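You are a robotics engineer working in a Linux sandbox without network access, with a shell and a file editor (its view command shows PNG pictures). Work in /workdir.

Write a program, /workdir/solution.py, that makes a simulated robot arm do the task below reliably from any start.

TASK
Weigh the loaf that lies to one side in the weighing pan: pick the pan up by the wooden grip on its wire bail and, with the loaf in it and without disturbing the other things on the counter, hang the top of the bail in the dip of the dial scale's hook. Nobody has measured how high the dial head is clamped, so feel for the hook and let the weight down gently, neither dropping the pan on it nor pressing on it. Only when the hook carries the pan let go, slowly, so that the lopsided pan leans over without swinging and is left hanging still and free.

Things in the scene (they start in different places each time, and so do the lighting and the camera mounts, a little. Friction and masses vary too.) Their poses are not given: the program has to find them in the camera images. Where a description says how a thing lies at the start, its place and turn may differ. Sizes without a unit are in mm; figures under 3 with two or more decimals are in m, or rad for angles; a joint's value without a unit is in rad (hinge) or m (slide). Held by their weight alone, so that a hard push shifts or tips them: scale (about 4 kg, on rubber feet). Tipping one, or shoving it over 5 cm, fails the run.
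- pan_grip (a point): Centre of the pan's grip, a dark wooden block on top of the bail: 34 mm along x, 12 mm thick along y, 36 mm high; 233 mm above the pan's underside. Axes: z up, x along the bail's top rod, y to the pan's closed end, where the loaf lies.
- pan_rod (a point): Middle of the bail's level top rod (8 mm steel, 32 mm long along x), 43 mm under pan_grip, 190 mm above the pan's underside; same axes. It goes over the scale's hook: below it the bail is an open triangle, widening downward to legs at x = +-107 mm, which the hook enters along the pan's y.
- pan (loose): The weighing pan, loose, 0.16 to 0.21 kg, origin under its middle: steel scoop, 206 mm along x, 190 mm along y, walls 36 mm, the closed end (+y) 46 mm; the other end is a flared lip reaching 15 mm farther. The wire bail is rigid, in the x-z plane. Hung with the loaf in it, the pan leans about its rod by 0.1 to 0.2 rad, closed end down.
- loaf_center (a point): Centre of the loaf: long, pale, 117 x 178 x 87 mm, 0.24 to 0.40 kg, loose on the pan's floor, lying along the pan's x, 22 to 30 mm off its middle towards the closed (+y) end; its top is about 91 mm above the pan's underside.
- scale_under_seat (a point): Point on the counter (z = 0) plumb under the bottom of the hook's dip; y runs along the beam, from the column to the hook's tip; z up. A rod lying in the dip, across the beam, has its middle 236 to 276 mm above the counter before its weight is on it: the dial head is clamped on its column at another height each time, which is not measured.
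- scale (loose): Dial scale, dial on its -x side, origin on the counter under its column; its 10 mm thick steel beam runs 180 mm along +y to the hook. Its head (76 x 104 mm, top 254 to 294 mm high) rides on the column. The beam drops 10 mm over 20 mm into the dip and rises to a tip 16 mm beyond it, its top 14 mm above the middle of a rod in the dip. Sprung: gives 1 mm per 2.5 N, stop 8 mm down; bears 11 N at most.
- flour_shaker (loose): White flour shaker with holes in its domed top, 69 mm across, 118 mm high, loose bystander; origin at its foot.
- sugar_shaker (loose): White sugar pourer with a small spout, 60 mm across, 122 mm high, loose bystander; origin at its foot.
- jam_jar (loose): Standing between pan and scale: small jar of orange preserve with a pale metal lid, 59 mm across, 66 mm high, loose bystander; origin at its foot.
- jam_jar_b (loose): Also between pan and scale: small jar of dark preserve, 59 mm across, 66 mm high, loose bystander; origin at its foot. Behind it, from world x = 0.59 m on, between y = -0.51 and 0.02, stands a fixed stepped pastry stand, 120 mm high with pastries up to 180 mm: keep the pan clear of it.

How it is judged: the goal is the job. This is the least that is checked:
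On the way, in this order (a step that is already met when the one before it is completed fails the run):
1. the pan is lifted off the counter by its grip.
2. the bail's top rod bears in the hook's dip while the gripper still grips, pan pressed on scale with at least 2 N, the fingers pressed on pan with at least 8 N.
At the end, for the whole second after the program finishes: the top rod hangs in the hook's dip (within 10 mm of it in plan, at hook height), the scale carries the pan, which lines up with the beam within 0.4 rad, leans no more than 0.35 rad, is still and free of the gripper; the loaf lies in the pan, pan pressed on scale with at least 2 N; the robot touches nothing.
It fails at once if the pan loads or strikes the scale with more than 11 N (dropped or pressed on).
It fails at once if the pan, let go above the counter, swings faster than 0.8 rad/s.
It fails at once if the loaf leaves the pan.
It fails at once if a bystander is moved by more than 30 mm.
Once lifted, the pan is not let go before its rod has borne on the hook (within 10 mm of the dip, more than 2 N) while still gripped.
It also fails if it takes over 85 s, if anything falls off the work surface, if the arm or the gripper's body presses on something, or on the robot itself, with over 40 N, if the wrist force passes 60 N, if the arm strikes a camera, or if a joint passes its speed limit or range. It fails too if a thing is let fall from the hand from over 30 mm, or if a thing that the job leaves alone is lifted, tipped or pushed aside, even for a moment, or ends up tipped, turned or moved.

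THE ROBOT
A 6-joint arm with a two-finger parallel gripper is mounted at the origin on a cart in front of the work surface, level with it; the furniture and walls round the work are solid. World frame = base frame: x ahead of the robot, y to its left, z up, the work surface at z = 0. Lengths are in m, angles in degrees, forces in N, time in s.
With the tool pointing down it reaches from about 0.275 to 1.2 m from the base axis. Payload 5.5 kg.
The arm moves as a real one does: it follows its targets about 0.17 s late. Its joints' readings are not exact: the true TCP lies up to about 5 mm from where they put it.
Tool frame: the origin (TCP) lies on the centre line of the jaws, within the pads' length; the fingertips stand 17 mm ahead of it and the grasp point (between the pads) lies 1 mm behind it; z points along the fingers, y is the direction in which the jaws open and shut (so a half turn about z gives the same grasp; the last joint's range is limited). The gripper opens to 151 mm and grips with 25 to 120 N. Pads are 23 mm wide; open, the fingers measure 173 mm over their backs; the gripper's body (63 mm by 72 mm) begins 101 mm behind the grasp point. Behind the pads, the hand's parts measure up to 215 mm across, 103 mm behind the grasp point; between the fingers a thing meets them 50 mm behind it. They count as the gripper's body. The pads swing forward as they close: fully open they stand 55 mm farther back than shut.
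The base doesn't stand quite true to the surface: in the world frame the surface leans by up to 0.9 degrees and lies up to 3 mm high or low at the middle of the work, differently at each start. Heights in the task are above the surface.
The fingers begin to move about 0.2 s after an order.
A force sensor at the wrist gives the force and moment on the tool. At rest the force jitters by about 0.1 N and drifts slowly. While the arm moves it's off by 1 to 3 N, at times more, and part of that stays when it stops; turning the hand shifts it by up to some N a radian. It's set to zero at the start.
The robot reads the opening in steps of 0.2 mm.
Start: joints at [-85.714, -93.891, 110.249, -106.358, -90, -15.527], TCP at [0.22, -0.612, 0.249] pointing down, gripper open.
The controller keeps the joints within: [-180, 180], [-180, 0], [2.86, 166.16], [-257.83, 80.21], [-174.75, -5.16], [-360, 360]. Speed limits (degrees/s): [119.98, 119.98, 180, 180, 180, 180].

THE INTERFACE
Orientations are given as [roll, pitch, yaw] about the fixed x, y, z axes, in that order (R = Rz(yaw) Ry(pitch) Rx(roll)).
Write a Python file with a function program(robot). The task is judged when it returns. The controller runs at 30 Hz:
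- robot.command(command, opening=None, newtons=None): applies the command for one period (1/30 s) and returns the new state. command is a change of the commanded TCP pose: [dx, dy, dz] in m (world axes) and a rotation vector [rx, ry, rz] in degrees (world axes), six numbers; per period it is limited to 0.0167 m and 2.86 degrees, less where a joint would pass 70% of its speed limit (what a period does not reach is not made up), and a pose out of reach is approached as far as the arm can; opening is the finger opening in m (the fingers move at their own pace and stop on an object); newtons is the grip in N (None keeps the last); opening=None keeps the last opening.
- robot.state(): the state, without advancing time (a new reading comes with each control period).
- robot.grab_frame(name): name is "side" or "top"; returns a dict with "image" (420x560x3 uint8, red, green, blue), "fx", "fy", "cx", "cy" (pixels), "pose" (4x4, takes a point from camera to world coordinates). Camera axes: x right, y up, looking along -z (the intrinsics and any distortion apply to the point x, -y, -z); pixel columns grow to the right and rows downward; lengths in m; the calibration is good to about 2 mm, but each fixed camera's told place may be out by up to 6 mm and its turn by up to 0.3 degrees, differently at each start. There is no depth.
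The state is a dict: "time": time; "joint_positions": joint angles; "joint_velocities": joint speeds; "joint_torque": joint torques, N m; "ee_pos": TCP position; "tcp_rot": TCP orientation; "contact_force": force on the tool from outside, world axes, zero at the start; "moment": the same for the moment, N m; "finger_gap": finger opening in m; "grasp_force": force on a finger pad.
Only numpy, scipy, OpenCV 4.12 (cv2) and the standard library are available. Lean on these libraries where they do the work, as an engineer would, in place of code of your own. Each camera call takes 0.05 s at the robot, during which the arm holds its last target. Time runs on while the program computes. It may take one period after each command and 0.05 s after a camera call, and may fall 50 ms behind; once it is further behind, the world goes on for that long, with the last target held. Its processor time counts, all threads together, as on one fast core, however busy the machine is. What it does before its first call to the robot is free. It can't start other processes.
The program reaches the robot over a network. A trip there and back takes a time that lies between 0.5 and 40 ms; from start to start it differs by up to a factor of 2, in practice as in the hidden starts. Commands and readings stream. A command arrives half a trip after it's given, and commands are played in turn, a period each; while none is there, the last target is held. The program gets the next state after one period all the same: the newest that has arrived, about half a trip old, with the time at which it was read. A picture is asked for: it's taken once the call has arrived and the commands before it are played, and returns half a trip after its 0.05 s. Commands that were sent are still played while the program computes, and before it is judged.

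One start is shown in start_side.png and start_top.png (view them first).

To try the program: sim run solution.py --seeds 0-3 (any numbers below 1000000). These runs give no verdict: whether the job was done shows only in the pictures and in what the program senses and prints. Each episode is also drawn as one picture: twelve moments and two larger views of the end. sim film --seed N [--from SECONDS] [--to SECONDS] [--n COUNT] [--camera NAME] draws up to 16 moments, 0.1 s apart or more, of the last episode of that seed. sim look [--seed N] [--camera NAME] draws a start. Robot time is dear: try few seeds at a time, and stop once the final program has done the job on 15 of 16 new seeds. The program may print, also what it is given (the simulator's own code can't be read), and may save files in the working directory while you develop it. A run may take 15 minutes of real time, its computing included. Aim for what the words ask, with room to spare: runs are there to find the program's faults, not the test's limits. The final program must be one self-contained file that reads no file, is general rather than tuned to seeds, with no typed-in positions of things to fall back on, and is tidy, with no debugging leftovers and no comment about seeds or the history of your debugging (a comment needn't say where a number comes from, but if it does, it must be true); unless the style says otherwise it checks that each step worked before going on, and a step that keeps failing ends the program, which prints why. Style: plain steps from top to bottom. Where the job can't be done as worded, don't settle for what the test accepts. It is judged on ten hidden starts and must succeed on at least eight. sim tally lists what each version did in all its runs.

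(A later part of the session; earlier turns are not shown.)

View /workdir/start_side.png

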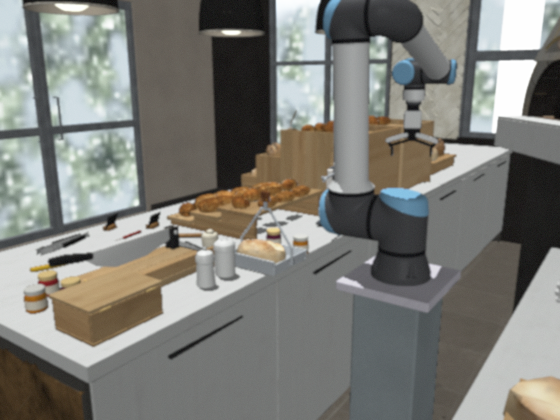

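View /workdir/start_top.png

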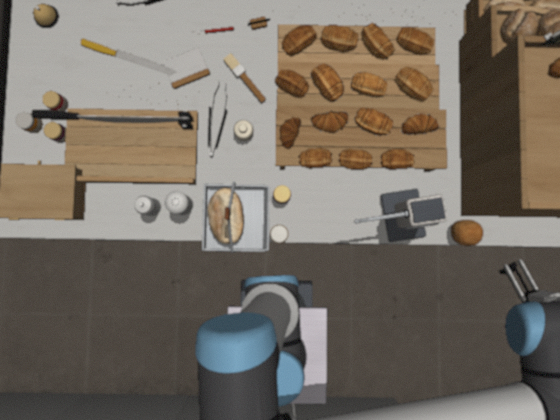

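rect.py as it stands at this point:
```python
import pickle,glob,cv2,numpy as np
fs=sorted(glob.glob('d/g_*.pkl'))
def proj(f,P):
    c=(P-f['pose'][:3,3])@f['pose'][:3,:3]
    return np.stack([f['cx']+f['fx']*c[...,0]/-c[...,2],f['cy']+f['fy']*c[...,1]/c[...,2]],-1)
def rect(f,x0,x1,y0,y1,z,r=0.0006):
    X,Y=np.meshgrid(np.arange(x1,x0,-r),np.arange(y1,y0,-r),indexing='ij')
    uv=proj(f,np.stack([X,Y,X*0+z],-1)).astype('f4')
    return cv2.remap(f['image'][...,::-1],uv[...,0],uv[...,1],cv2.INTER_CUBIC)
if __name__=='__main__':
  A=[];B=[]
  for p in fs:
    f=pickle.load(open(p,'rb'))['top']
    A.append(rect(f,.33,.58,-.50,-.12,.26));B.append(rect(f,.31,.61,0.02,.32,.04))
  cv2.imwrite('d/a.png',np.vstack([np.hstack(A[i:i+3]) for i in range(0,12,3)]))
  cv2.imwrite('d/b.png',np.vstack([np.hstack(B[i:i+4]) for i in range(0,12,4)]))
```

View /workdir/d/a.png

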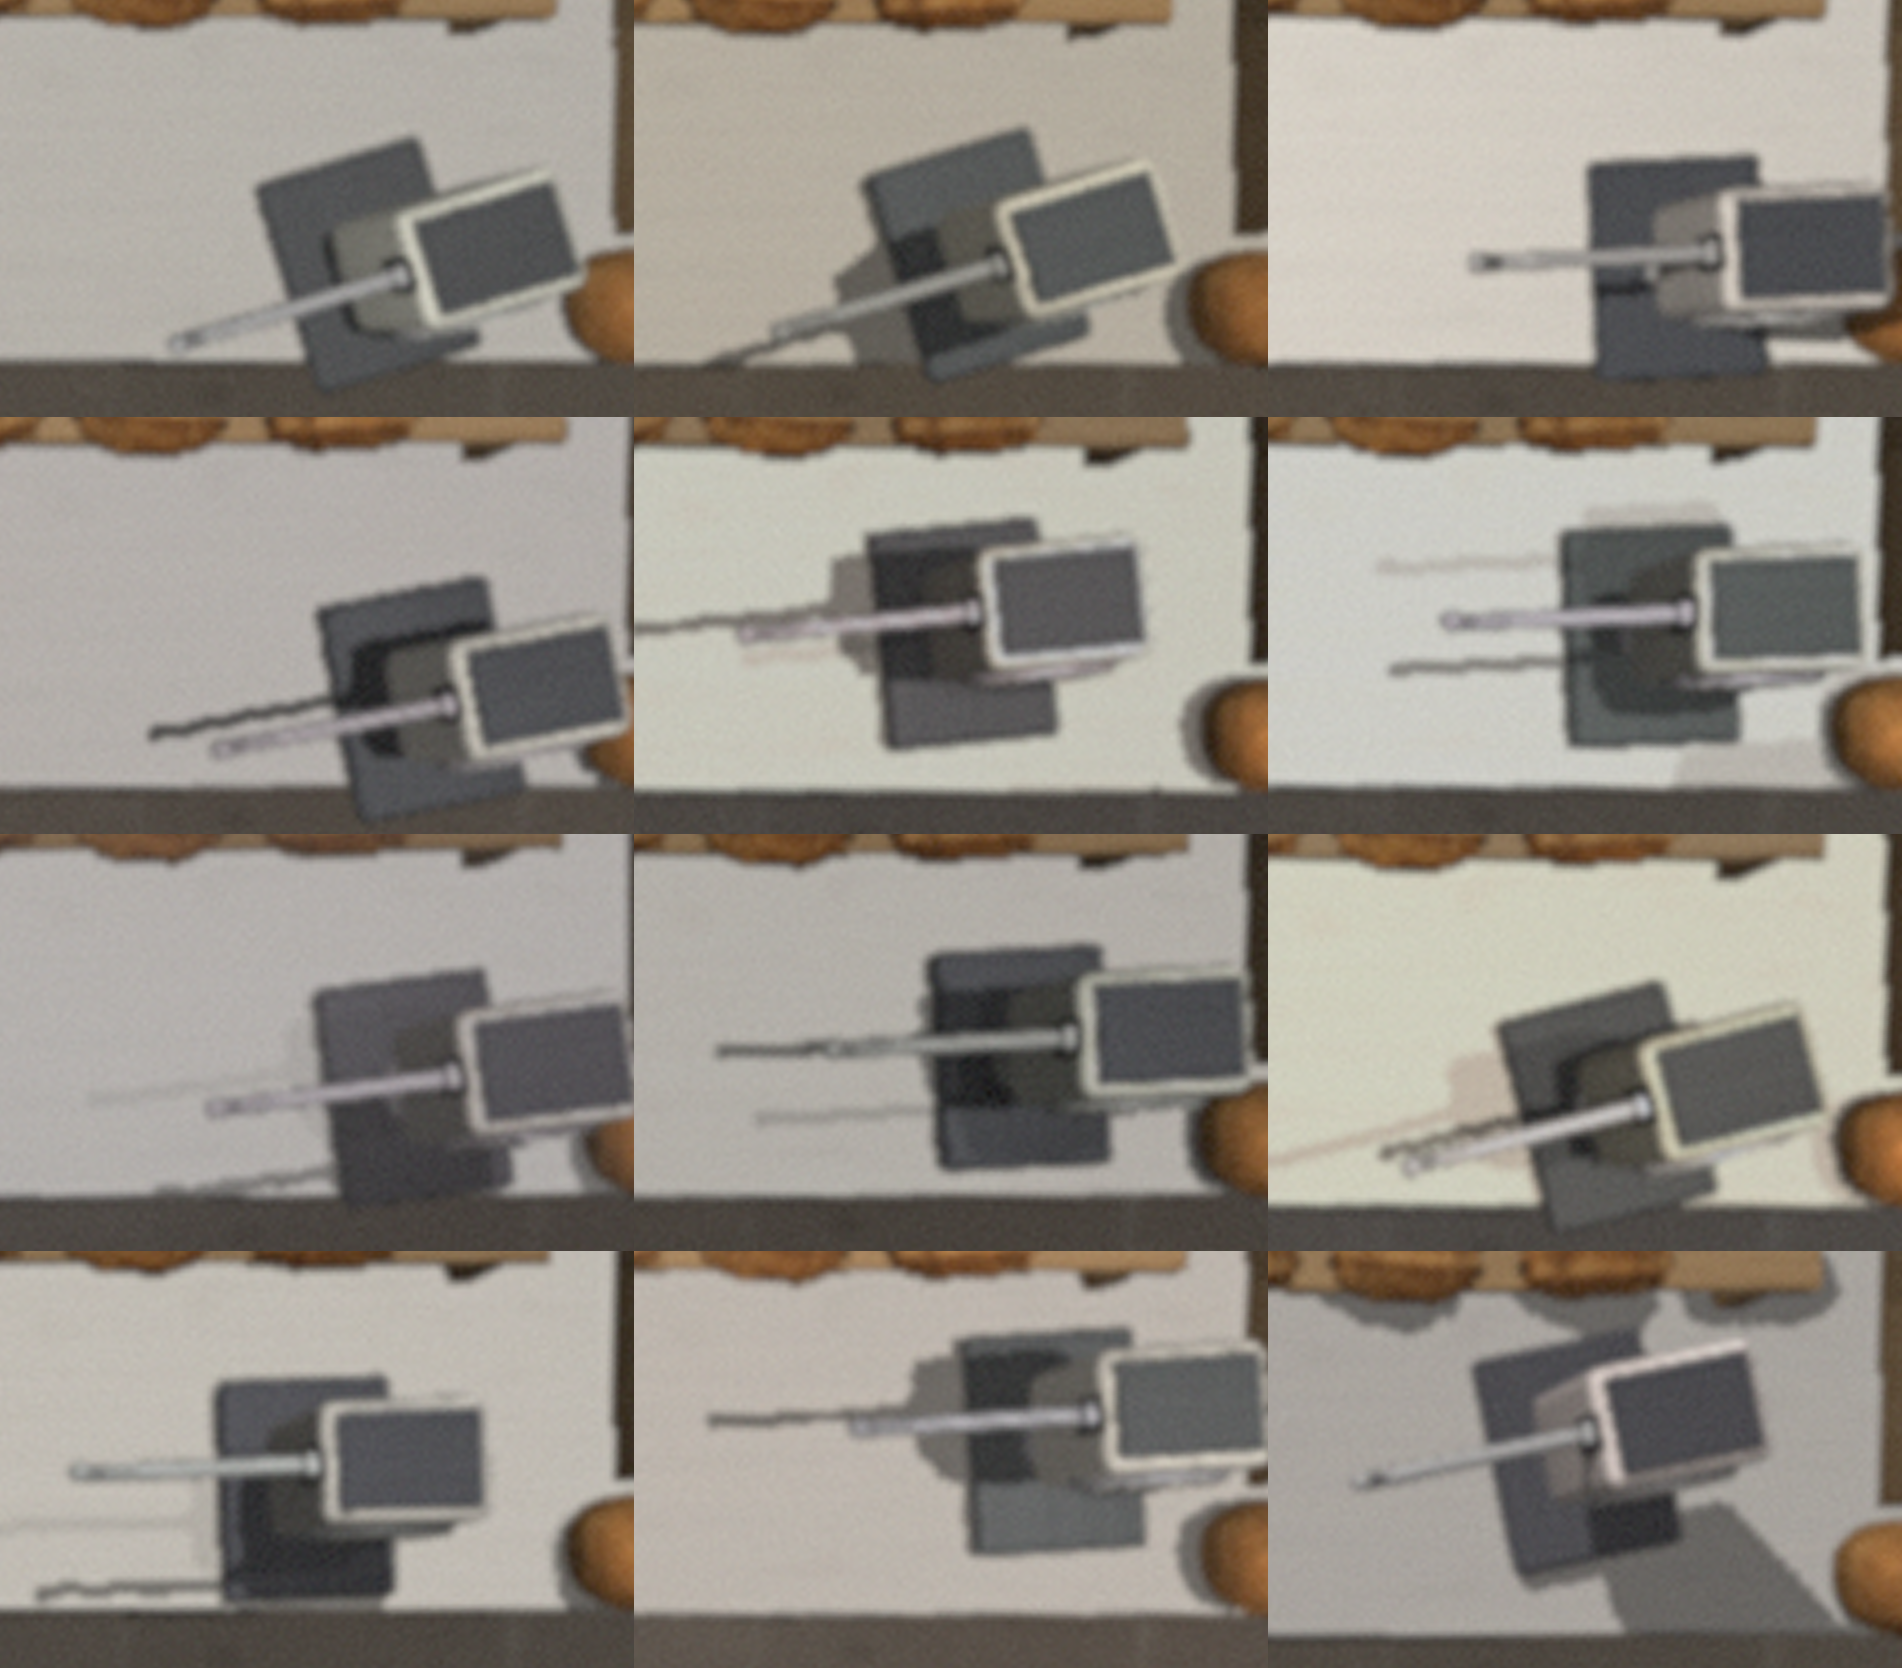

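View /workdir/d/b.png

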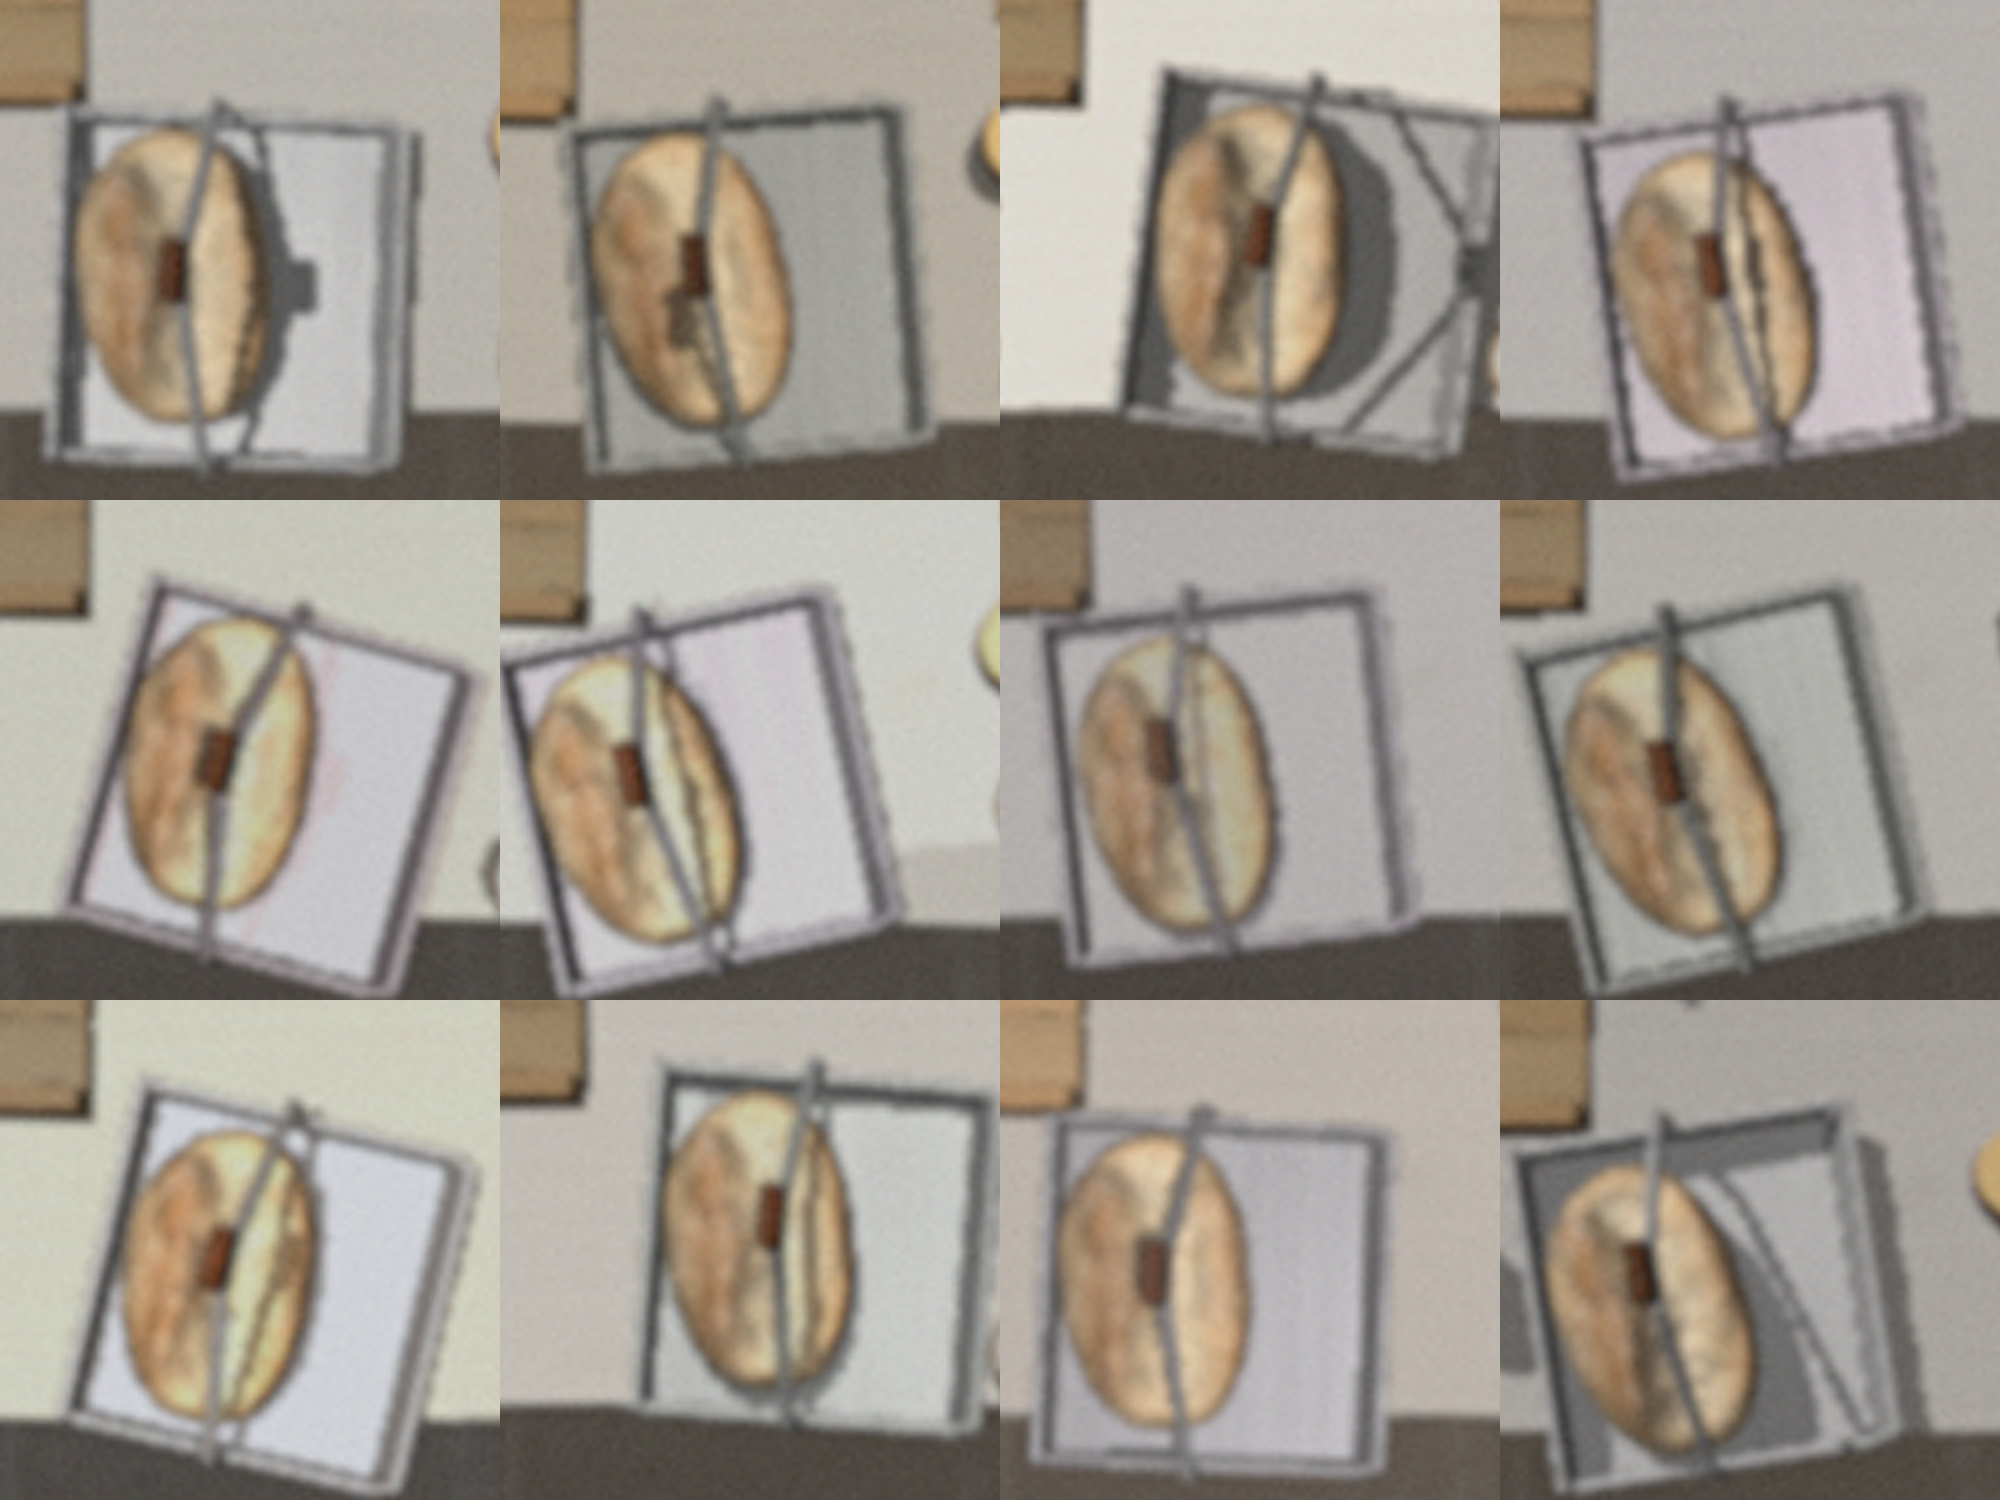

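```bash
cd /workdir; cat > vis.py <<'E'
import cv2
import numpy as np
from scipy import ndimage, optimize

GRIP_Z = 0.233
HEAD_TOP = 0.274
CAP = (0.032, 0.045)
BASE = (0.080, 0.060, 0.0, 0.02)

def frame(yaw):
    c, s = np.cos(yaw), np.sin(yaw)
    return np.array([[c, -s, 0], [s, c, 0], [0, 0, 1]])

def sample(cam, image, points):
    p = (points - cam["pose"][:3, 3]) @ cam["pose"][:3, :3]
    col = cam["cx"] - cam["fx"] * p[..., 0] / p[..., 2]
    row = cam["cy"] + cam["fy"] * p[..., 1] / p[..., 2]
    return ndimage.map_coordinates(image, [row, col], order=1, mode="nearest")

def grid(xs, ys, z):
    return np.stack(np.meshgrid(xs, ys, [z], indexing="ij"), -1)[:, :, 0]

def best_match(cam, image, area, z, template):
    step=0.002
    plane = grid(np.arange(*area[0], step), np.arange(*area[1], step), z)
    view = sample(cam, image, plane).astype(np.float32)
    found=[]
    for yaw in np.arange(-0.7,0.71,0.05):
        t=template(yaw,step)
        _,score,_,(j,i)=cv2.minMaxLoc(cv2.matchTemplate(view,t,cv2.TM_CCOEFF_NORMED))
        found.append((score,yaw,*plane[i+len(t)//2,j+len(t)//2]))
    return max(found)

def box(half, yaw, step, size):
    r=np.arange(-size,size+step/2,step)
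    p=np.abs(grid(r,r,0)@frame(yaw))[...,:2]
    return np.clip((half-p)/step+.5,0,1).prod(-1).astype(np.float32)
E
cat > t1.py <<'E'
from vis import *
import pickle,glob,time
def seg(a,b,n,k=16):
    return np.linspace(a,b,k), np.tile(np.array(n,float),(k,1))
def model(h,cx,cy,bx,by0,by1,bz=0.02,bd=0.015):
    S=[]
    for s in(-1,1):
        S+=[seg((s*cx,-cy+.006,h),(s*cx,cy-.006,h),(s,0,0)),seg((-cx+.006,s*cy,h),(cx-.006,s*cy,h),(0,s,0)),
            seg((s*.005,.065,h-bd),(s*.005,.12,h-bd),(-s,0,0),24),
            seg((s*bx,by0+.01,bz),(s*bx,by1-.01,bz),(s,0,0),8),
            seg((s*.03,by1,bz),(s*(bx-.008),by1,bz),(0,1,0),8),
            seg((s*(bx-.02),by0,bz),(s*(bx-.008),by0,bz),(0,-1,0),4)]
    return [np.vstack(a) for a in zip(*S)]
def score(cam,g,v):
    P,N=model(*v[3:]);R=frame(v[2]);o=np.array([v[0],v[1],0])
    return np.mean(np.tanh((sample(cam,g,(P+.002*N)@R.T+o)-sample(cam,g,(P-.002*N)@R.T+o))/80))
V=[]
for p in sorted(glob.glob('d/g_*.pkl')):
    cam=pickle.load(open(p,'rb'))['top']; im=cam['image'].astype('f4'); g=im.mean(2)
    t=time.time()
    def ht(yaw,step):
        inner=box(CAP,yaw,step,.068); outer=box((.038,.052),yaw,step,.068)
        ring=outer-inner
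        return ring/ring.sum()-inner/inner.sum()
    m=best_match(cam,g,((.25,.7),(-.6,.0)),HEAD_TOP,ht)
    red=(im[...,0]-im[...,1])/(im[...,0]+im[...,1]+20)
    m2=best_match(cam,red,((.3,.6),(-.1,.4)),GRIP_Z,lambda y,s:box((.018,.008),y,s,.03))
    sc=np.array([.003,.003,.02,.01,.002,.002,.004,.004,.004])
    v0=np.array([m[2],m[3],m[1],.274,.032,.045,.08,-.06,.06])
    r=optimize.differential_evolution(lambda u:-score(cam,g,v0+u*sc),[(-3,3)]*9,seed=0,maxiter=80,tol=1e-3)
    v=v0+r.x*sc;V.append(v)
    print(np.round(m,3),np.round(m2,3),np.round(v,4),round(r.fun,3))
print(np.mean(V,0).round(4))
E
python3 t1.py | cut -c1-250
```

```text
[ 0.498  0.3    0.43  -0.414  0.274] [ 0.599 -0.25   0.394  0.152  0.233] [ 0.4301 -0.4084  0.299   0.2854  0.0283  0.0426  0.0794 -0.0647  0.0601] -0.499
[ 0.433  0.35   0.438 -0.392  0.274] [0.605 0.    0.406 0.138 0.233] [ 0.438  -0.4004  0.2954  0.2441  0.0289  0.0437  0.0787 -0.0557  0.0716] -0.492
[ 0.348  0.1    0.432 -0.44   0.274] [ 0.649 -0.25   0.406  0.11   0.233] [ 0.4299 -0.4311  0.047   0.3002  0.0282  0.0416  0.0798 -0.0669  0.0577] -0.463
[ 0.425  0.25   0.418 -0.442  0.274] [0.686 0.    0.392 0.122 0.233] [ 0.4177 -0.438   0.1972  0.284   0.0281  0.0421  0.0812 -0.0718  0.0542] -0.514
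[ 0.412  0.15   0.47  -0.38   0.274] [ 0.683 -0.15   0.47   0.034  0.233] [ 0.4697 -0.3803  0.1014  0.2615  0.0285  0.0428  0.0788 -0.0588  0.0655] -0.584
[ 0.418  0.05   0.466 -0.426  0.274] [0.62  0.4   0.446 0.174 0.233] [ 0.463  -0.4171  0.0358  0.2966  0.0285  0.0429  0.0797 -0.0674  0.0581] -0.604
[ 0.408  0.1    0.464 -0.348  0.274] [0.672 0.    0.408 0.14  0.233] [ 0.46   -0.3395  0.1129  0.3038  0.0279  0.0408  0.0902 -0.0647  0.0542] -0.211
[ 0.376  0.     0.412 -0.34   0.274] [0.652 0.15  0.434 0.194 0.233] [ 0.414  -0.3312 -0.0302  0.3037  0.0344  0.0423  0.0854 -0.048   0.065 ] -0.211
[ 0.429  0.3    0.432 -0.398  0.274] [0.721 0.    0.438 0.126 0.233] [ 0.4295 -0.3891  0.2563  0.2993  0.0288  0.0434  0.0779 -0.064   0.0614] -0.584
[ 0.381  0.05   0.456 -0.364  0.274] [ 0.675 -0.15   0.416  0.108  0.233] [ 0.4533 -0.3586  0.031   0.2842  0.0283  0.0425  0.0796 -0.0689  0.0569] -0.514
[ 0.4    0.     0.592 -0.312  0.274] [ 0.605 -0.25   0.394  0.162  0.233] [ 0.5869 -0.3055  0.0303  0.3038  0.0288  0.0437  0.0885 -0.063   0.0606] -0.208
[ 0.524  0.2    0.48  -0.368  0.274] [0.621 0.    0.386 0.156 0.233] [ 0.4834 -0.3694  0.1962  0.2617  0.0292  0.0433  0.0792 -0.0618  0.0617] -0.467
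[ 0.4563 -0.3807  0.131   0.2857  0.029   0.0426  0.0815 -0.063   0.0606]
```

```bash
cd /workdir; cat > vis.py <<'E'
import cv2
import numpy as np
from scipy import ndimage, optimize

# Pan and scale, each in its own axes (m).
GRIP_Z = 0.233              # centre of the grip above the pan's underside
GRIP_HALF = (0.017, 0.006)
HEAD_TOP = 0.274            # middle of the range of the head's top
HEAD_HALF = (0.038, 0.052)
CAP_HALF = (0.0285, 0.043)  # dark cap on the head
FOOT_HALF = (0.080, 0.062)  # dark foot plate
FOOT_TOP = 0.020
BEAM_RADIUS = 0.005
BEAM_BELOW_TOP = 0.017

PIXEL = 0.002               # pitch of the plan views
SCALE_AREA = ((0.25, 0.70), (-0.62, 0.02))
PAN_AREA = ((0.30, 0.62), (-0.10, 0.40))

class Failure(Exception): pass

def axes(yaw):
    c, s = np.cos(yaw), np.sin(yaw)
    return np.array([[c, -s, 0], [s, c, 0], [0, 0, 1]])


def sample(camera, image, points):
    """Values of a one-channel image where the camera sees these world points."""
    p = (points - camera["pose"][:3, 3]) @ camera["pose"][:3, :3]
    col = camera["cx"] - camera["fx"] * p[..., 0] / p[..., 2]
    row = camera["cy"] + camera["fy"] * p[..., 1] / p[..., 2]
    return ndimage.map_coordinates(image, [row, col], order=1, mode="nearest")


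def plane(xs, ys, z):
    return np.stack(np.meshgrid(xs, ys, [z], indexing="ij"), -1)[:, :, 0]


def box(points, half, y=0.0):
    """Soft-edged mask of the points inside a rectangle centred on (0, y)."""
    inside = half - np.abs(points[..., :2] - (0, y))
    return np.clip(inside / PIXEL + 0.5, 0, 1).prod(-1).astype(np.float32)


def best_match(camera, images, area, z, radius, pattern):
    """Score, place and yaw at which a pattern best fits plan views at height z."""
    points = plane(np.arange(*area[0], PIXEL), np.arange(*area[1], PIXEL), z)
    views = [sample(camera, image, points) for image in images]
    n = round(radius / PIXEL)
    ticks = np.arange(-n, n + 1) * PIXEL
    best = (-1.0, None, None)
    for yaw in np.arange(-0.7, 0.71, 0.05):
        template, mask = pattern(plane(ticks, ticks, 0) @ axes(yaw))
        scores = np.min([cv2.matchTemplate(view, template, cv2.TM_CCOEFF_NORMED, mask=mask.round())
                         for view in views], axis=0)
        _, score, _, (j, i) = cv2.minMaxLoc(np.nan_to_num(scores, posinf=0))
        if score > best[0]:
            best = (score, points[i + n, j + n], yaw)
    return best


def find_pan(camera):
    """Centre of the grip and the pan's yaw."""
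    red, green, _ = cv2.split(camera["image"])
    redness = (red - green) / (red + green + 20)
    score, grip, _ = best_match(camera, [redness, -green], PAN_AREA, GRIP_Z, 0.03,
                                lambda p: (box(p, (0.018, 0.008)), box(p, (0.028, 0.018))))
    print('grip',round(score,2),end=' ')
    if score < 0.45:
        raise Failure("the pan's grip is not in the picture")

    # The yaw is the one at which the end walls show the sharpest straight edges.
    ends = np.stack([plane(np.linspace(-0.09, 0.09, 40), side * np.arange(0.08, 0.12, 0.001), 0.03)
                     for side in (1, -1)])
    yaws = np.arange(-0.7, 0.7, 0.005)
    sharpness = []
    for yaw in yaws:
        strips = sample(camera, green, ends @ axes(yaw).T + grip * (1, 1, 0))
        sharpness.append(np.abs(np.median(np.diff(strips, axis=2), axis=1)).sum())
    yaw = yaws[np.argmax(ndimage.gaussian_filter1d(sharpness, 3))]

    # The grip's centre is the centroid of its red-brown patch.
    patch = plane(np.arange(-0.024, 0.0241, 0.0005), np.arange(-0.014, 0.0141, 0.0005), 0) @ axes(yaw).T + grip
    brown = sample(camera, redness, patch)
    dark = -sample(camera, green, patch)
    weight = np.ones(brown.shape)
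    for value in (brown, dark):
        low, high = np.percentile(value, (35, 90))
        weight *= np.clip(2 * (value - low) / (high - low) - 0.5, 0, 1)
    return np.average(patch.reshape(-1, 3), axis=0, weights=weight.ravel()), yaw


def scale_edges(top):
    """Points on the scale's edges, and for each the direction from dark to bright."""
    (cx, cy), (fx, fy) = CAP_HALF, FOOT_HALF
    beam = top - BEAM_BELOW_TOP
    edges = []
    for s in (-1, 1):
        edges += [((s * cx, 0.006 - cy, top), (s * cx, cy - 0.006, top), (s, 0, 0), 24),
                  ((0.006 - cx, s * cy, top), (cx - 0.006, s * cy, top), (0, s, 0), 16),
                  ((s * BEAM_RADIUS, 0.065, beam), (s * BEAM_RADIUS, 0.12, beam), (-s, 0, 0), 24),
                  ((s * fx, 0.01 - fy, FOOT_TOP), (s * fx, fy - 0.01, FOOT_TOP), (s, 0, 0), 16),
                  ((s * 0.03, fy, FOOT_TOP), (s * (fx - 0.008), fy, FOOT_TOP), (0, 1, 0), 10),
                  ((s * (fx - 0.02), -fy, FOOT_TOP), (s * (fx - 0.008), -fy, FOOT_TOP), (0, -1, 0), 5)]
    return (np.vstack([np.linspace(a, b, n) for a, b, _, n in edges]),
            np.vstack([np.tile(normal, (n, 1)) for _, _, normal, n in edges]))


def find_scale(camera):
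    """Foot of the scale's column, the scale's yaw and a rough height of its head's top."""
    grey = camera["image"].mean(axis=2)

    def head_and_beam(p):
        bright = box(p, HEAD_HALF) - box(p, CAP_HALF) + box(p, (BEAM_RADIUS, 0.02), 0.08)
        return bright, box(p, (0.035, 0.05)) + box(p, (0.016, 0.02), 0.08)

    score, head, yaw = best_match(camera, [grey], SCALE_AREA, HEAD_TOP, 0.11, head_and_beam)
    print('head',round(score,2),end=' ')
    if score < 0.55:
        raise Failure("the scale's head is not in the picture")

    def misfit(v):
        points, normals = scale_edges(v[3])
        bright, dark = (sample(camera, grey, (points + d * normals) @ axes(v[2]).T + (v[0], v[1], 0))
                        for d in (0.002, -0.002))
        return -np.tanh((bright - dark) / 120).mean()

    # Head and foot plate fit together only at one place along the line of sight.
    eye = camera["pose"][:3, 3]
    fits = []
    for top in HEAD_TOP + np.array([-0.015, 0, 0.015]):
        x, y, _ = eye + (head - eye) * (top - eye[2]) / (head[2] - eye[2])
        start = np.array([x, y, yaw, top])
        simplex = start + np.vstack([np.zeros(4), np.diag([0.002, 0.002, 0.02, 0.006])])
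        fits.append(optimize.minimize(misfit, start, method="Nelder-Mead",
                                      options={"initial_simplex": simplex, "xatol": 2e-4}))
    print([round(f.fun,3) for f in fits],end=' ')
    x, y, yaw, top = min(fits, key=lambda fit: fit.fun).x
    return np.array([x, y, 0]), yaw, top
E
cat > t2.py <<'E'
from vis import *
from rect import proj
import pickle,glob,time,sys
T=[]
for p in sorted(glob.glob(sys.argv[1]))[-16:]:
    cam=pickle.load(open(p,'rb'))['top']; im=cam['image'].astype('u1');cam['image']=cam['image'].astype('f4')
    t=time.time()
    g,a=find_pan(cam); o,b,h=find_scale(cam)
    print(g.round(4),round(a,3),o.round(4),round(b,3),round(h,4),round(time.time()-t,2))
    K=4;v=cv2.resize(im[...,::-1],None,fx=K,fy=K,interpolation=cv2.INTER_CUBIC)
    def dots(P):
        for u in proj(cam,P): cv2.circle(v,tuple(int(x) for x in (u+.5)*K),1,(0,0,255),-1)
    dots(scale_edges(h)[0][::3]@axes(b).T+o);dots(np.array([[0,.18,h-.027],[0,.196,h-.01]])@axes(b).T+o)
    dots(np.array([[0,0,0],[.017,.006,.018],[-.017,.006,.018],[.017,-.006,.018],[-.017,-.006,.018],[.107,0,-.18],[-.107,0,-.18],[.103,.095,-.187],[-.103,.095,-.187],[.103,-.11,-.2],[-.103,-.11,-.2]])@axes(a).T+g)
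    c=proj(cam,g*(1,1,.3)).astype(int)*K;d=proj(cam,o+(0,.06,.26)).astype(int)*K
    T.append(np.hstack([v[c[1]-170:c[1]+170,c[0]-150:c[0]+170],v[d[1]-170:d[1]+170,d[0]-230:d[0]+170]]))
while len(T)%3:T.append(T[0]*0)
cv2.imwrite('d/a.png',np.vstack([np.hstack(T[i:i+3]) for i in range(0,len(T),3)]))
E
python3 t2.py 'd/g_*.pkl'
```

View /workdir/d/a.png

```text
grip 0.74 head 0.91 [np.float64(-0.347), np.float64(-0.347), np.float64(-0.347)] [0.4373 0.19   0.233 ] -0.035 [ 0.4305 -0.4104  0.    ] 0.302 0.2804 0.56
grip 0.7 head 0.91 [np.float64(-0.33), np.float64(-0.33), np.float64(-0.33)] [0.4414 0.1787 0.233 ] 0.08 [ 0.4369 -0.3933  0.    ] 0.294 0.2648 0.57
grip 0.68 head 0.82 [np.float64(-0.326), np.float64(-0.326), np.float64(-0.326)] [0.4525 0.1419 0.233 ] -0.135 [ 0.4305 -0.4355  0.    ] 0.046 0.2878 0.56
grip 0.77 head 0.92 [np.float64(-0.345), np.float64(-0.345), np.float64(-0.345)] [0.4372 0.1678 0.233 ] 0.14 [ 0.419 -0.446  0.   ] 0.197 0.2617 0.57
grip 0.71 head 0.91 [np.float64(-0.41), np.float64(-0.41), np.float64(-0.41)] [0.4399 0.1639 0.233 ] -0.275 [ 0.469  -0.3774  0.    ] 0.103 0.271 0.55
grip 0.74 head 0.92 [np.float64(-0.419), np.float64(-0.419), np.float64(-0.419)] [0.4372 0.2113 0.233 ] 0.21 [ 0.4635 -0.4207  0.    ] 0.035 0.287 0.56
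grip 0.63 head 0.92 [np.float64(-0.308), np.float64(-0.308), np.float64(-0.308)] [0.4478 0.1437 0.233 ] -0.265 [ 0.4401 -0.4363  0.    ] 0.133 0.3025 0.56
grip 0.75 head 0.89 [np.float64(-0.307), np.float64(-0.307), np.float64(-0.347)] [0.435  0.1919 0.233 ] 0.23 [ 0.4588 -0.4228  0.    ] 0.055 0.3074 0.55
grip 0.72 head 0.94 [np.float64(-0.399), np.float64(-0.399), np.float64(-0.399)] [0.441 0.168 0.233] -0.24 [ 0.4292 -0.3898  0.    ] 0.253 0.2978 0.57
grip 0.72 head 0.93 [np.float64(-0.356), np.float64(-0.356), np.float64(-0.356)] [0.464 0.139 0.233] -0.075 [ 0.4542 -0.3638  0.    ] 0.025 0.2678 0.56
grip 0.72 head 0.86 [np.float64(-0.349), np.float64(-0.349), np.float64(-0.349)] [0.4368 0.1988 0.233 ] -0.05 [ 0.4844 -0.4418  0.    ] 0.06 0.289 0.56
grip 0.71 head 0.87 [np.float64(-0.32), np.float64(-0.32), np.float64(-0.32)] [0.4315 0.2071 0.233 ] 0.16 [ 0.4833 -0.3693  0.    ] 0.195 0.2628 0.56
```

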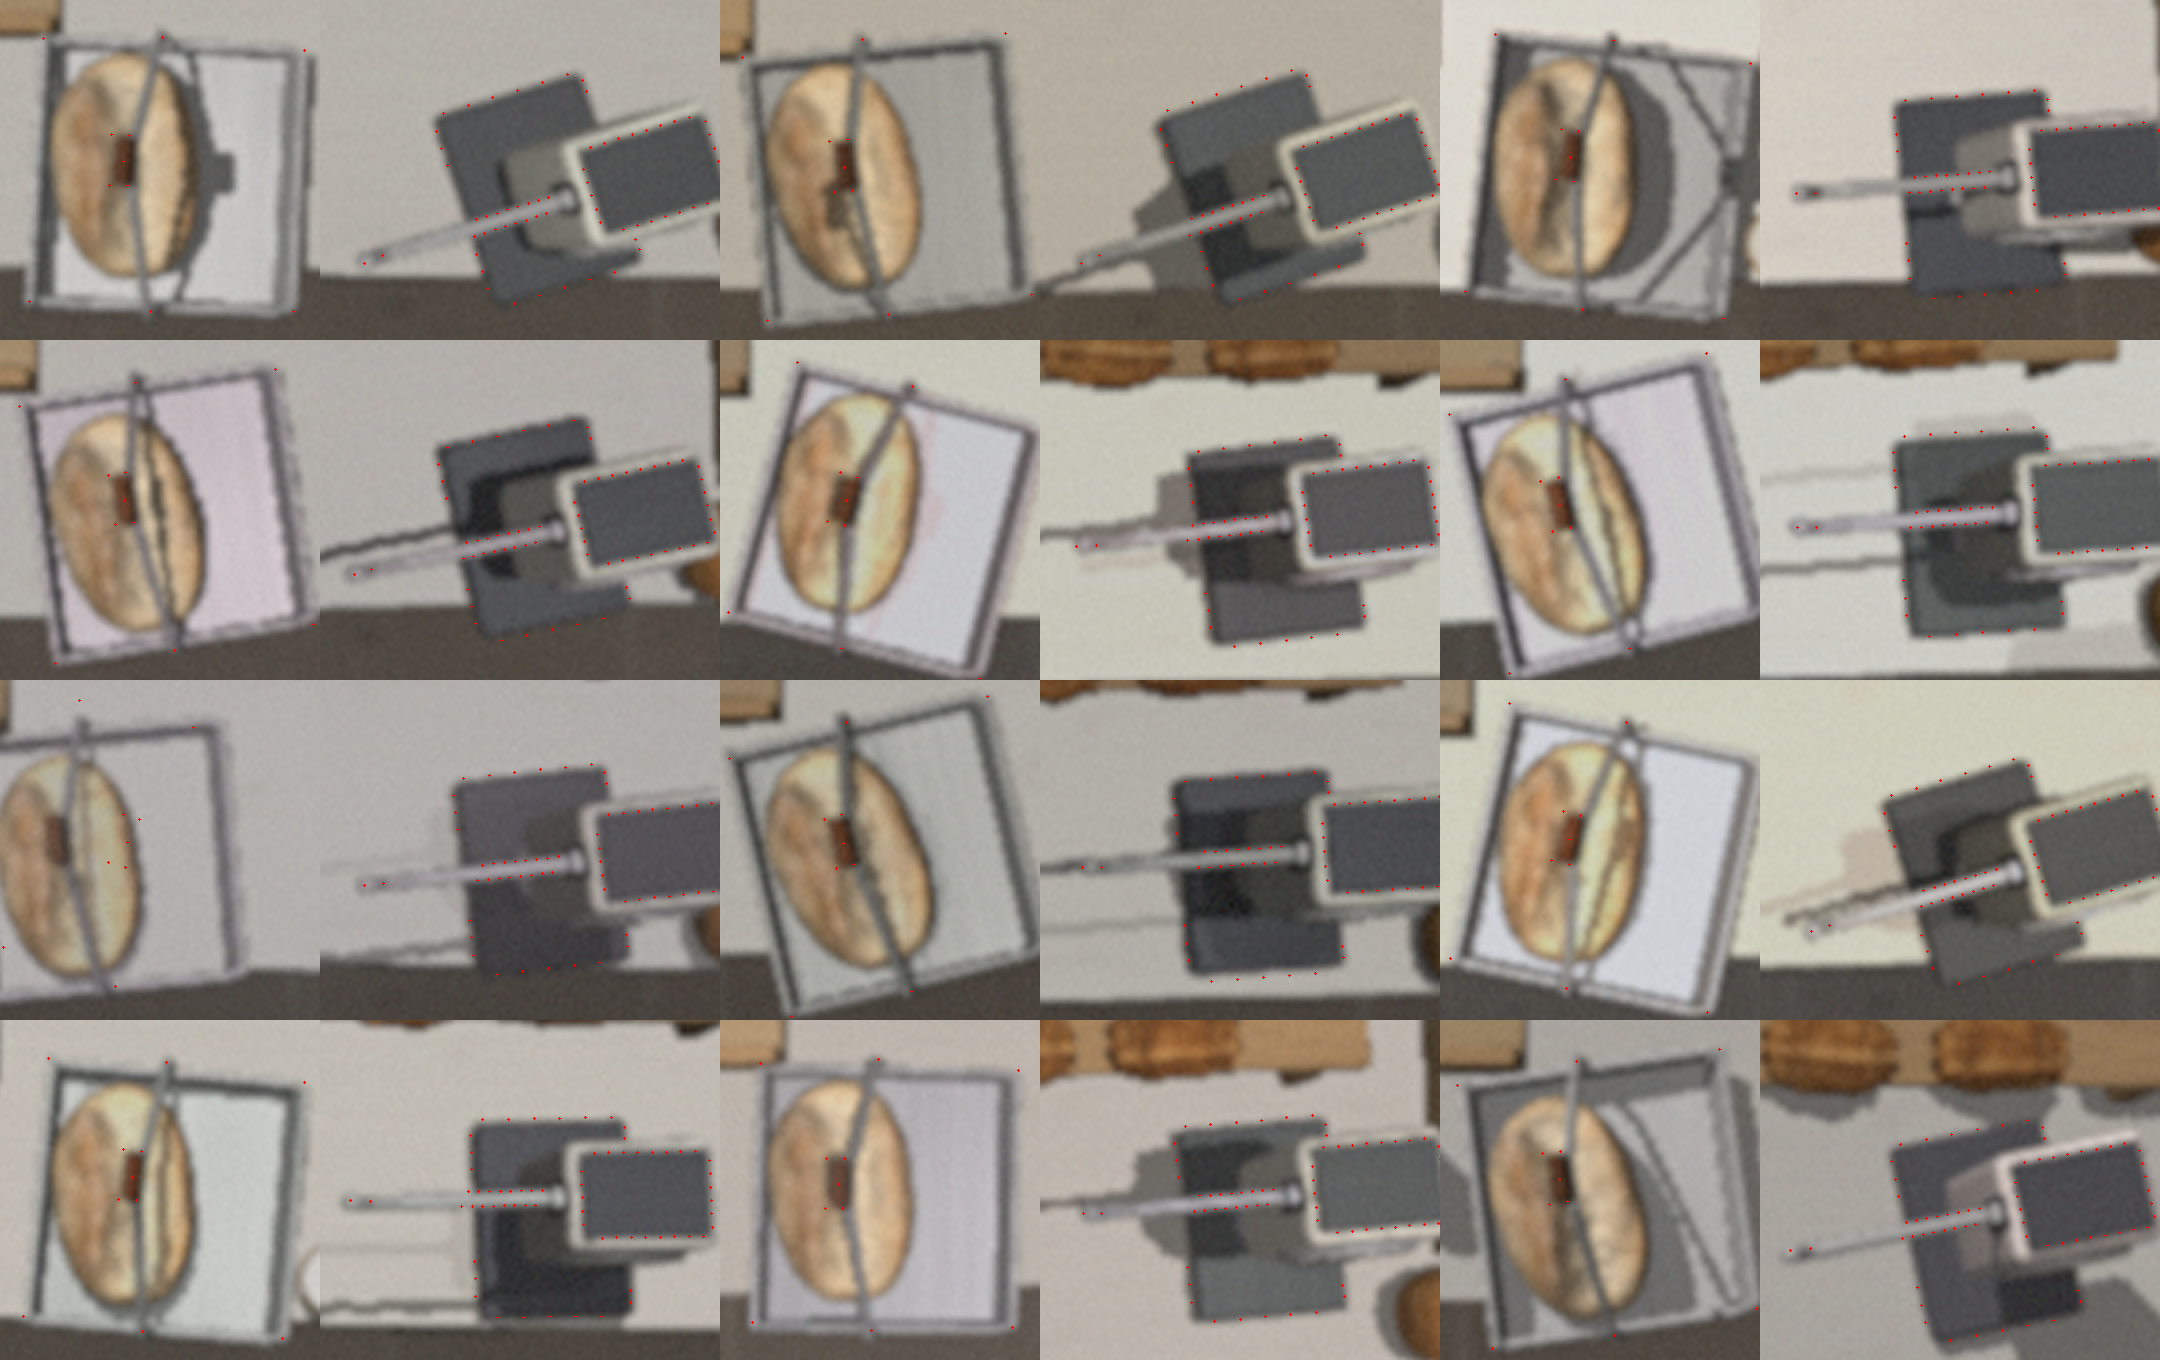

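```bash
cd /workdir; python3 - <<'E'
s=open('vis.py').read()
a=s.index('def find_pan'); 
s=s[:a]+'''def find_pan(camera):
    """Centre of the grip and the pan's yaw."""
    red, green, blue = cv2.split(np.log(camera["image"] + 10))
    cues = [red - green, red + blue - 2 * green, -green]  # redder, less yellow and darker than the loaf
    score, grip, _ = best_match(camera, cues, PAN_AREA, GRIP_Z, 0.03,
                                lambda p: (box(p, (0.018, 0.008)), box(p, (0.024, 0.018))))
    print('grip',round(score,2),end=' ')
    if score < 0.5:
        raise Failure("the pan's grip is not in the picture")

    # The yaw is the one at which the end walls show the sharpest straight edges.
    ends = np.stack([plane(np.linspace(-0.09, 0.09, 40), side * np.arange(0.08, 0.12, 0.001), 0.03)
                     for side in (1, -1)])
    yaws = np.arange(-0.7, 0.7, 0.005)
    sharpness = []
    for yaw in yaws:
        strips = sample(camera, green, ends @ axes(yaw).T + grip * (1, 1, 0))
        sharpness.append(np.abs(np.median(np.diff(strips, axis=2), axis=1)).sum())
    yaw = yaws[np.argmax(ndimage.gaussian_filter1d(sharpness, 3))]

    # The grip's centre is the centroid of its red-brown patch.
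    patch = plane(np.linspace(-0.024, 0.024, 97), np.linspace(-0.014, 0.014, 57), 0) @ axes(yaw).T + grip
    weight = 1.0
    for cue in (cues[0], cues[2]):
        value = sample(camera, cue, patch).ravel()
        low, high = np.percentile(value, (35, 90))
        weight = weight * np.clip(2 * (value - low) / (high - low) - 0.3, 0, 1)
    return np.average(patch.reshape(-1, 3), axis=0, weights=weight), yaw


def find_scale(camera):
    """Middle of the head's top, were it at HEAD_TOP, and the scale's yaw."""
    grey = camera["image"].mean(axis=2)

    def head_and_beam(p):
        bright = box(p, HEAD_HALF) - box(p, CAP_HALF) + box(p, (BEAM_RADIUS, 0.02), 0.08)
        return bright, box(p, (0.035, 0.05)) + box(p, (0.016, 0.02), 0.08)

    score, head, yaw = best_match(camera, [grey], SCALE_AREA, HEAD_TOP, 0.11, head_and_beam)
    print('head',round(score,2),end=' ')
    if score < 0.6:
        raise Failure("the scale's head is not in the picture")

    # Refine on the edges of cap and beam, each given by its ends and its dark-to-bright direction.
    (cx, cy), r, drop = CAP_HALF, BEAM_RADIUS, -BEAM_BELOW_TOP
    edges = []
    for s in (-1, 1):
        edges += [((s * cx, 0.006 - cy, 0), (s * cx, cy - 0.006, 0), (s, 0, 0)),
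                  ((0.006 - cx, s * cy, 0), (cx - 0.006, s * cy, 0), (0, s, 0)),
                  ((s * r, 0.065, drop), (s * r, 0.125, drop), (-s, 0, 0))]
    points = np.vstack([np.linspace(a, b, 30) for a, b, _ in edges])
    normals = np.repeat([normal for _, _, normal in edges], 30, axis=0)

    def misfit(v):
        bright, dark = (sample(camera, grey, (points + d * normals) @ axes(v[2]).T + (v[0], v[1], HEAD_TOP))
                        for d in (0.002, -0.002))
        return -np.tanh((bright - dark) / 120).mean()

    start = np.array([head[0], head[1], yaw])
    simplex = start + np.vstack([np.zeros(3), np.diag([0.002, 0.002, 0.02])])
    x, y, yaw = optimize.minimize(misfit, start, method="Nelder-Mead", options={"initial_simplex": simplex}).x
    return np.array([x, y, HEAD_TOP]), yaw
'''
s=s.replace('np.min([cv2','np.mean([cv2').replace('''FOOT_HALF = (0.080, 0.062)  # dark foot plate
FOOT_TOP = 0.020
''','')
open('vis.py','w').write(s)
t=open('t2.py').read()
t=t.replace('o,b,h=find_scale(cam)','o,b=find_scale(cam);h=o[2];o=o*(1,1,0)').replace("dots(scale_edges(h)[0][::3]@axes(b).T+o);","dots(np.array([[i*.0285,j*.043,h] for i in (1,-1) for j in (1,-1)])@axes(b).T+o);")
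open('t2.py','w').write(t)
E
python3 t2.py 'd/g_*.pkl'
# runner-up margin: blank the grip and see the next best score
cat > t3.py <<'E'
from vis import *
from rect import proj
import pickle,glob,sys
for p in sorted(glob.glob(sys.argv[1])):
    cam=pickle.load(open(p,'rb'))['top'];cam['image']=cam['image'].astype('f4')
    g,a=find_pan(cam);u=proj(cam,g).round().astype(int)
    cam['image'][u[1]-8:u[1]+9,u[0]-5:u[0]+6]=cam['image'][u[1],u[0]+8]
    try: print(find_pan(cam)[0].round(3))
    except Failure: print()
E
python3 t3.py 'd/g_*.pkl'
cat vis.py > e1.py; cat >> e1.py <<'E'
import pickle,time
from scipy.spatial.transform import Rotation
def program(robot):
    L=[];tag=['']
    st=robot.state(); pos=st['ee_pos'].copy(); yawc=[np.radians(st['tcp_rot'][2])]
    def step(d=np.zeros(3),dy=0,**k):
        s=robot.command([*d,0,0,np.degrees(dy)],**k); pos[:]+=d; yawc[0]+=dy
        L.append((tag[0],s['time'],*pos,*s['ee_pos'],*s['contact_force'],*s['moment'],s['finger_gap'],s['grasp_force']));return s
    def move(p,yaw,T,**k):
        n=int(T*30);u=np.linspace(0,1,n+1);w=np.diff(u**3*(10-15*u+6*u*u));d=p-pos;a=yaw-yawc[0]
        for x in w: step(d*x,a*x,**k)
    def hold(T,**k): return np.mean([step(**k)['contact_force'] for _ in range(int(T*30))][-6:],0)
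    fr=[robot.grab_frame('top') for _ in range(4)];cam=dict(fr[0],image=np.mean([f['image'] for f in fr],0).astype('f4'))
    g,a=find_pan(cam);o,b=find_scale(cam);print(g,a,o,b)
    tag[0]='go';move(np.array([*pos[:2],.40]),yawc[0],1.5,opening=.05,newtons=25);move(g+(0,0,.12),a,3.5);move(g+(0,0,.003),a,1.5)
    tag[0]='rest';hold(1)
    tag[0]='close'
    for w in np.arange(.05,.006,-.012/30): step(opening=w)
    tag[0]='squeeze';hold(1,opening=0,newtons=50)
    tag[0]='lift';move(pos+(0,0,.116),a,2);tag[0]='rest2';hold(1)
    A=axes(b);dip=o+A[:,1]*.178;dip[2]=pos[2]
    tag[0]='carry';move(dip+A[:,1]*.06,b,3);move(dip-A[:,1]*.008,b,1.5);tag[0]='rest3';f0=hold(1.5)
    im=[robot.grab_frame('side')]
    for k,y in enumerate([0,.006,.006,-.018]):
        tag[0]='down%d'%k
        while step(np.array([0,0,-.004/30]))['contact_force'][2]-f0[2]<1.5 and pos[2]>.265:pass
        tag[0]='touch%d'%k;hold(1);im.append(robot.grab_frame('side'))
        tag[0]='up%d'%k;move(pos+(0,0,.012),b,.7);move(pos+A[:,1]*[.006,.006,-.018,.008][k],b,.7);tag[0]='free%d'%k;f0=hold(.7)
    pickle.dump((L,im,a,b,g,o),open('d/e1_%d.pkl'%(g[1]*1e4),'wb'))
E
sim run e1.py --seeds 0-1; ls d
```

```text
grip 0.8 head 0.91 [0.4372 0.1902 0.233 ] -0.035 [ 0.4309 -0.4127  0.    ] 0.302 0.274 0.64
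grip 0.76 head 0.91 [0.4405 0.1791 0.233 ] 0.08 [ 0.4371 -0.3902  0.    ] 0.297 0.274 0.64
grip 0.78 head 0.82 [0.4525 0.1421 0.233 ] -0.135 [ 0.4312 -0.4404  0.    ] 0.044 0.274 0.65
grip 0.8 head 0.92 [0.4371 0.1678 0.233 ] 0.14 [ 0.4182 -0.4417  0.    ] 0.197 0.274 0.64
grip 0.76 head 0.91 [0.4399 0.1642 0.233 ] -0.275 [ 0.4686 -0.3767  0.    ] 0.103 0.274 0.64
grip 0.79 head 0.92 [0.437  0.2112 0.233 ] 0.215 [ 0.4649 -0.4252  0.    ] 0.039 0.274 0.65
grip 0.75 head 0.92 [0.4477 0.1937 0.233 ] 0.11 [ 0.4419 -0.4462  0.    ] 0.135 0.274 0.65
grip 0.8 head 0.89 [0.435  0.1919 0.233 ] 0.225 [ 0.4607 -0.4355  0.    ] 0.047 0.274 0.64
grip 0.78 head 0.94 [0.4409 0.1683 0.233 ] -0.24 [ 0.4309 -0.3977  0.    ] 0.255 0.274 0.64
grip 0.77 head 0.93 [0.4639 0.1391 0.233 ] -0.08 [ 0.4541 -0.3617  0.    ] 0.026 0.274 0.64
grip 0.82 head 0.86 [0.437 0.199 0.233] -0.045 [ 0.4861 -0.4471  0.    ] 0.064 0.274 0.65
grip 0.75 head 0.87 [0.431  0.2071 0.233 ] 0.16 [ 0.4817 -0.3655  0.    ] 0.189 0.274 0.64
grip 0.8 grip 0.6 [0.459 0.215 0.233]
grip 0.76 grip 0.54 [0.437 0.208 0.233]
grip 0.78 grip 0.55 [0.457 0.167 0.233]
grip 0.8 grip 0.5 [0.507 0.068 0.233]
grip 0.76 grip 0.7 [0.467 0.039 0.233]
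grip 0.79 grip 0.72 [0.424 0.091 0.233]
grip 0.75 grip 0.71 [0.45  0.077 0.233]
grip 0.8 grip 0.51 [0.435 0.221 0.233]
grip 0.78 grip 0.6 [0.472 0.045 0.233]
grip 0.77 grip 0.43 
grip 0.82 grip 0.57 [0.455 0.227 0.233]
grip 0.75 grip 0.6 [0.429 0.231 0.233]
seed 0: ran (58.24 s, 0.77 s of it while the program computed)
  peaks (forces smoothed over 0.04 s; joint_speed as a share of its limit): {'wrist_N': 7.92, 'joint_speed': 0.54}
  printed:
    grip 0.82 head 0.91 [0.43737029 0.1901136  0.233     ] -0.02999999999999936 [ 0.43090291 -0.41266725  0.274     ] 0.3018166112549209
seed 1: ran (62.13 s, 0.77 s of it while the program computed)
  peaks (forces smoothed over 0.04 s; joint_speed as a share of its limit): {'wrist_N': 6.83, 'joint_speed': 0.52}
  printed:
    grip 0.77 head 0.91 [0.44073641 0.17896574 0.233     ] 0.08000000000000074 [ 0.43709707 -0.39023049  0.274     ] 0.29760619829508156
seed 0 drawn, picture: /workdir/pics/film_14_0.png
seed 1 drawn, picture: /workdir/pics/film_14_1.png
2 run
a.png
b.png
e1_1789.pkl
e1_1901.pkl
g_1799216607349.pkl
g_1799216607354.pkl
g_1799216624261.pkl
g_1799216624788.pkl
g_1799216625421.pkl
g_1799216625462.pkl
g_1799216627825.pkl
g_1799216628827.pkl
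g_1799216629103.pkl
g_1799216629348.pkl
g_1799216630995.pkl
g_1799216631650.pkl
side.png
top.png
```

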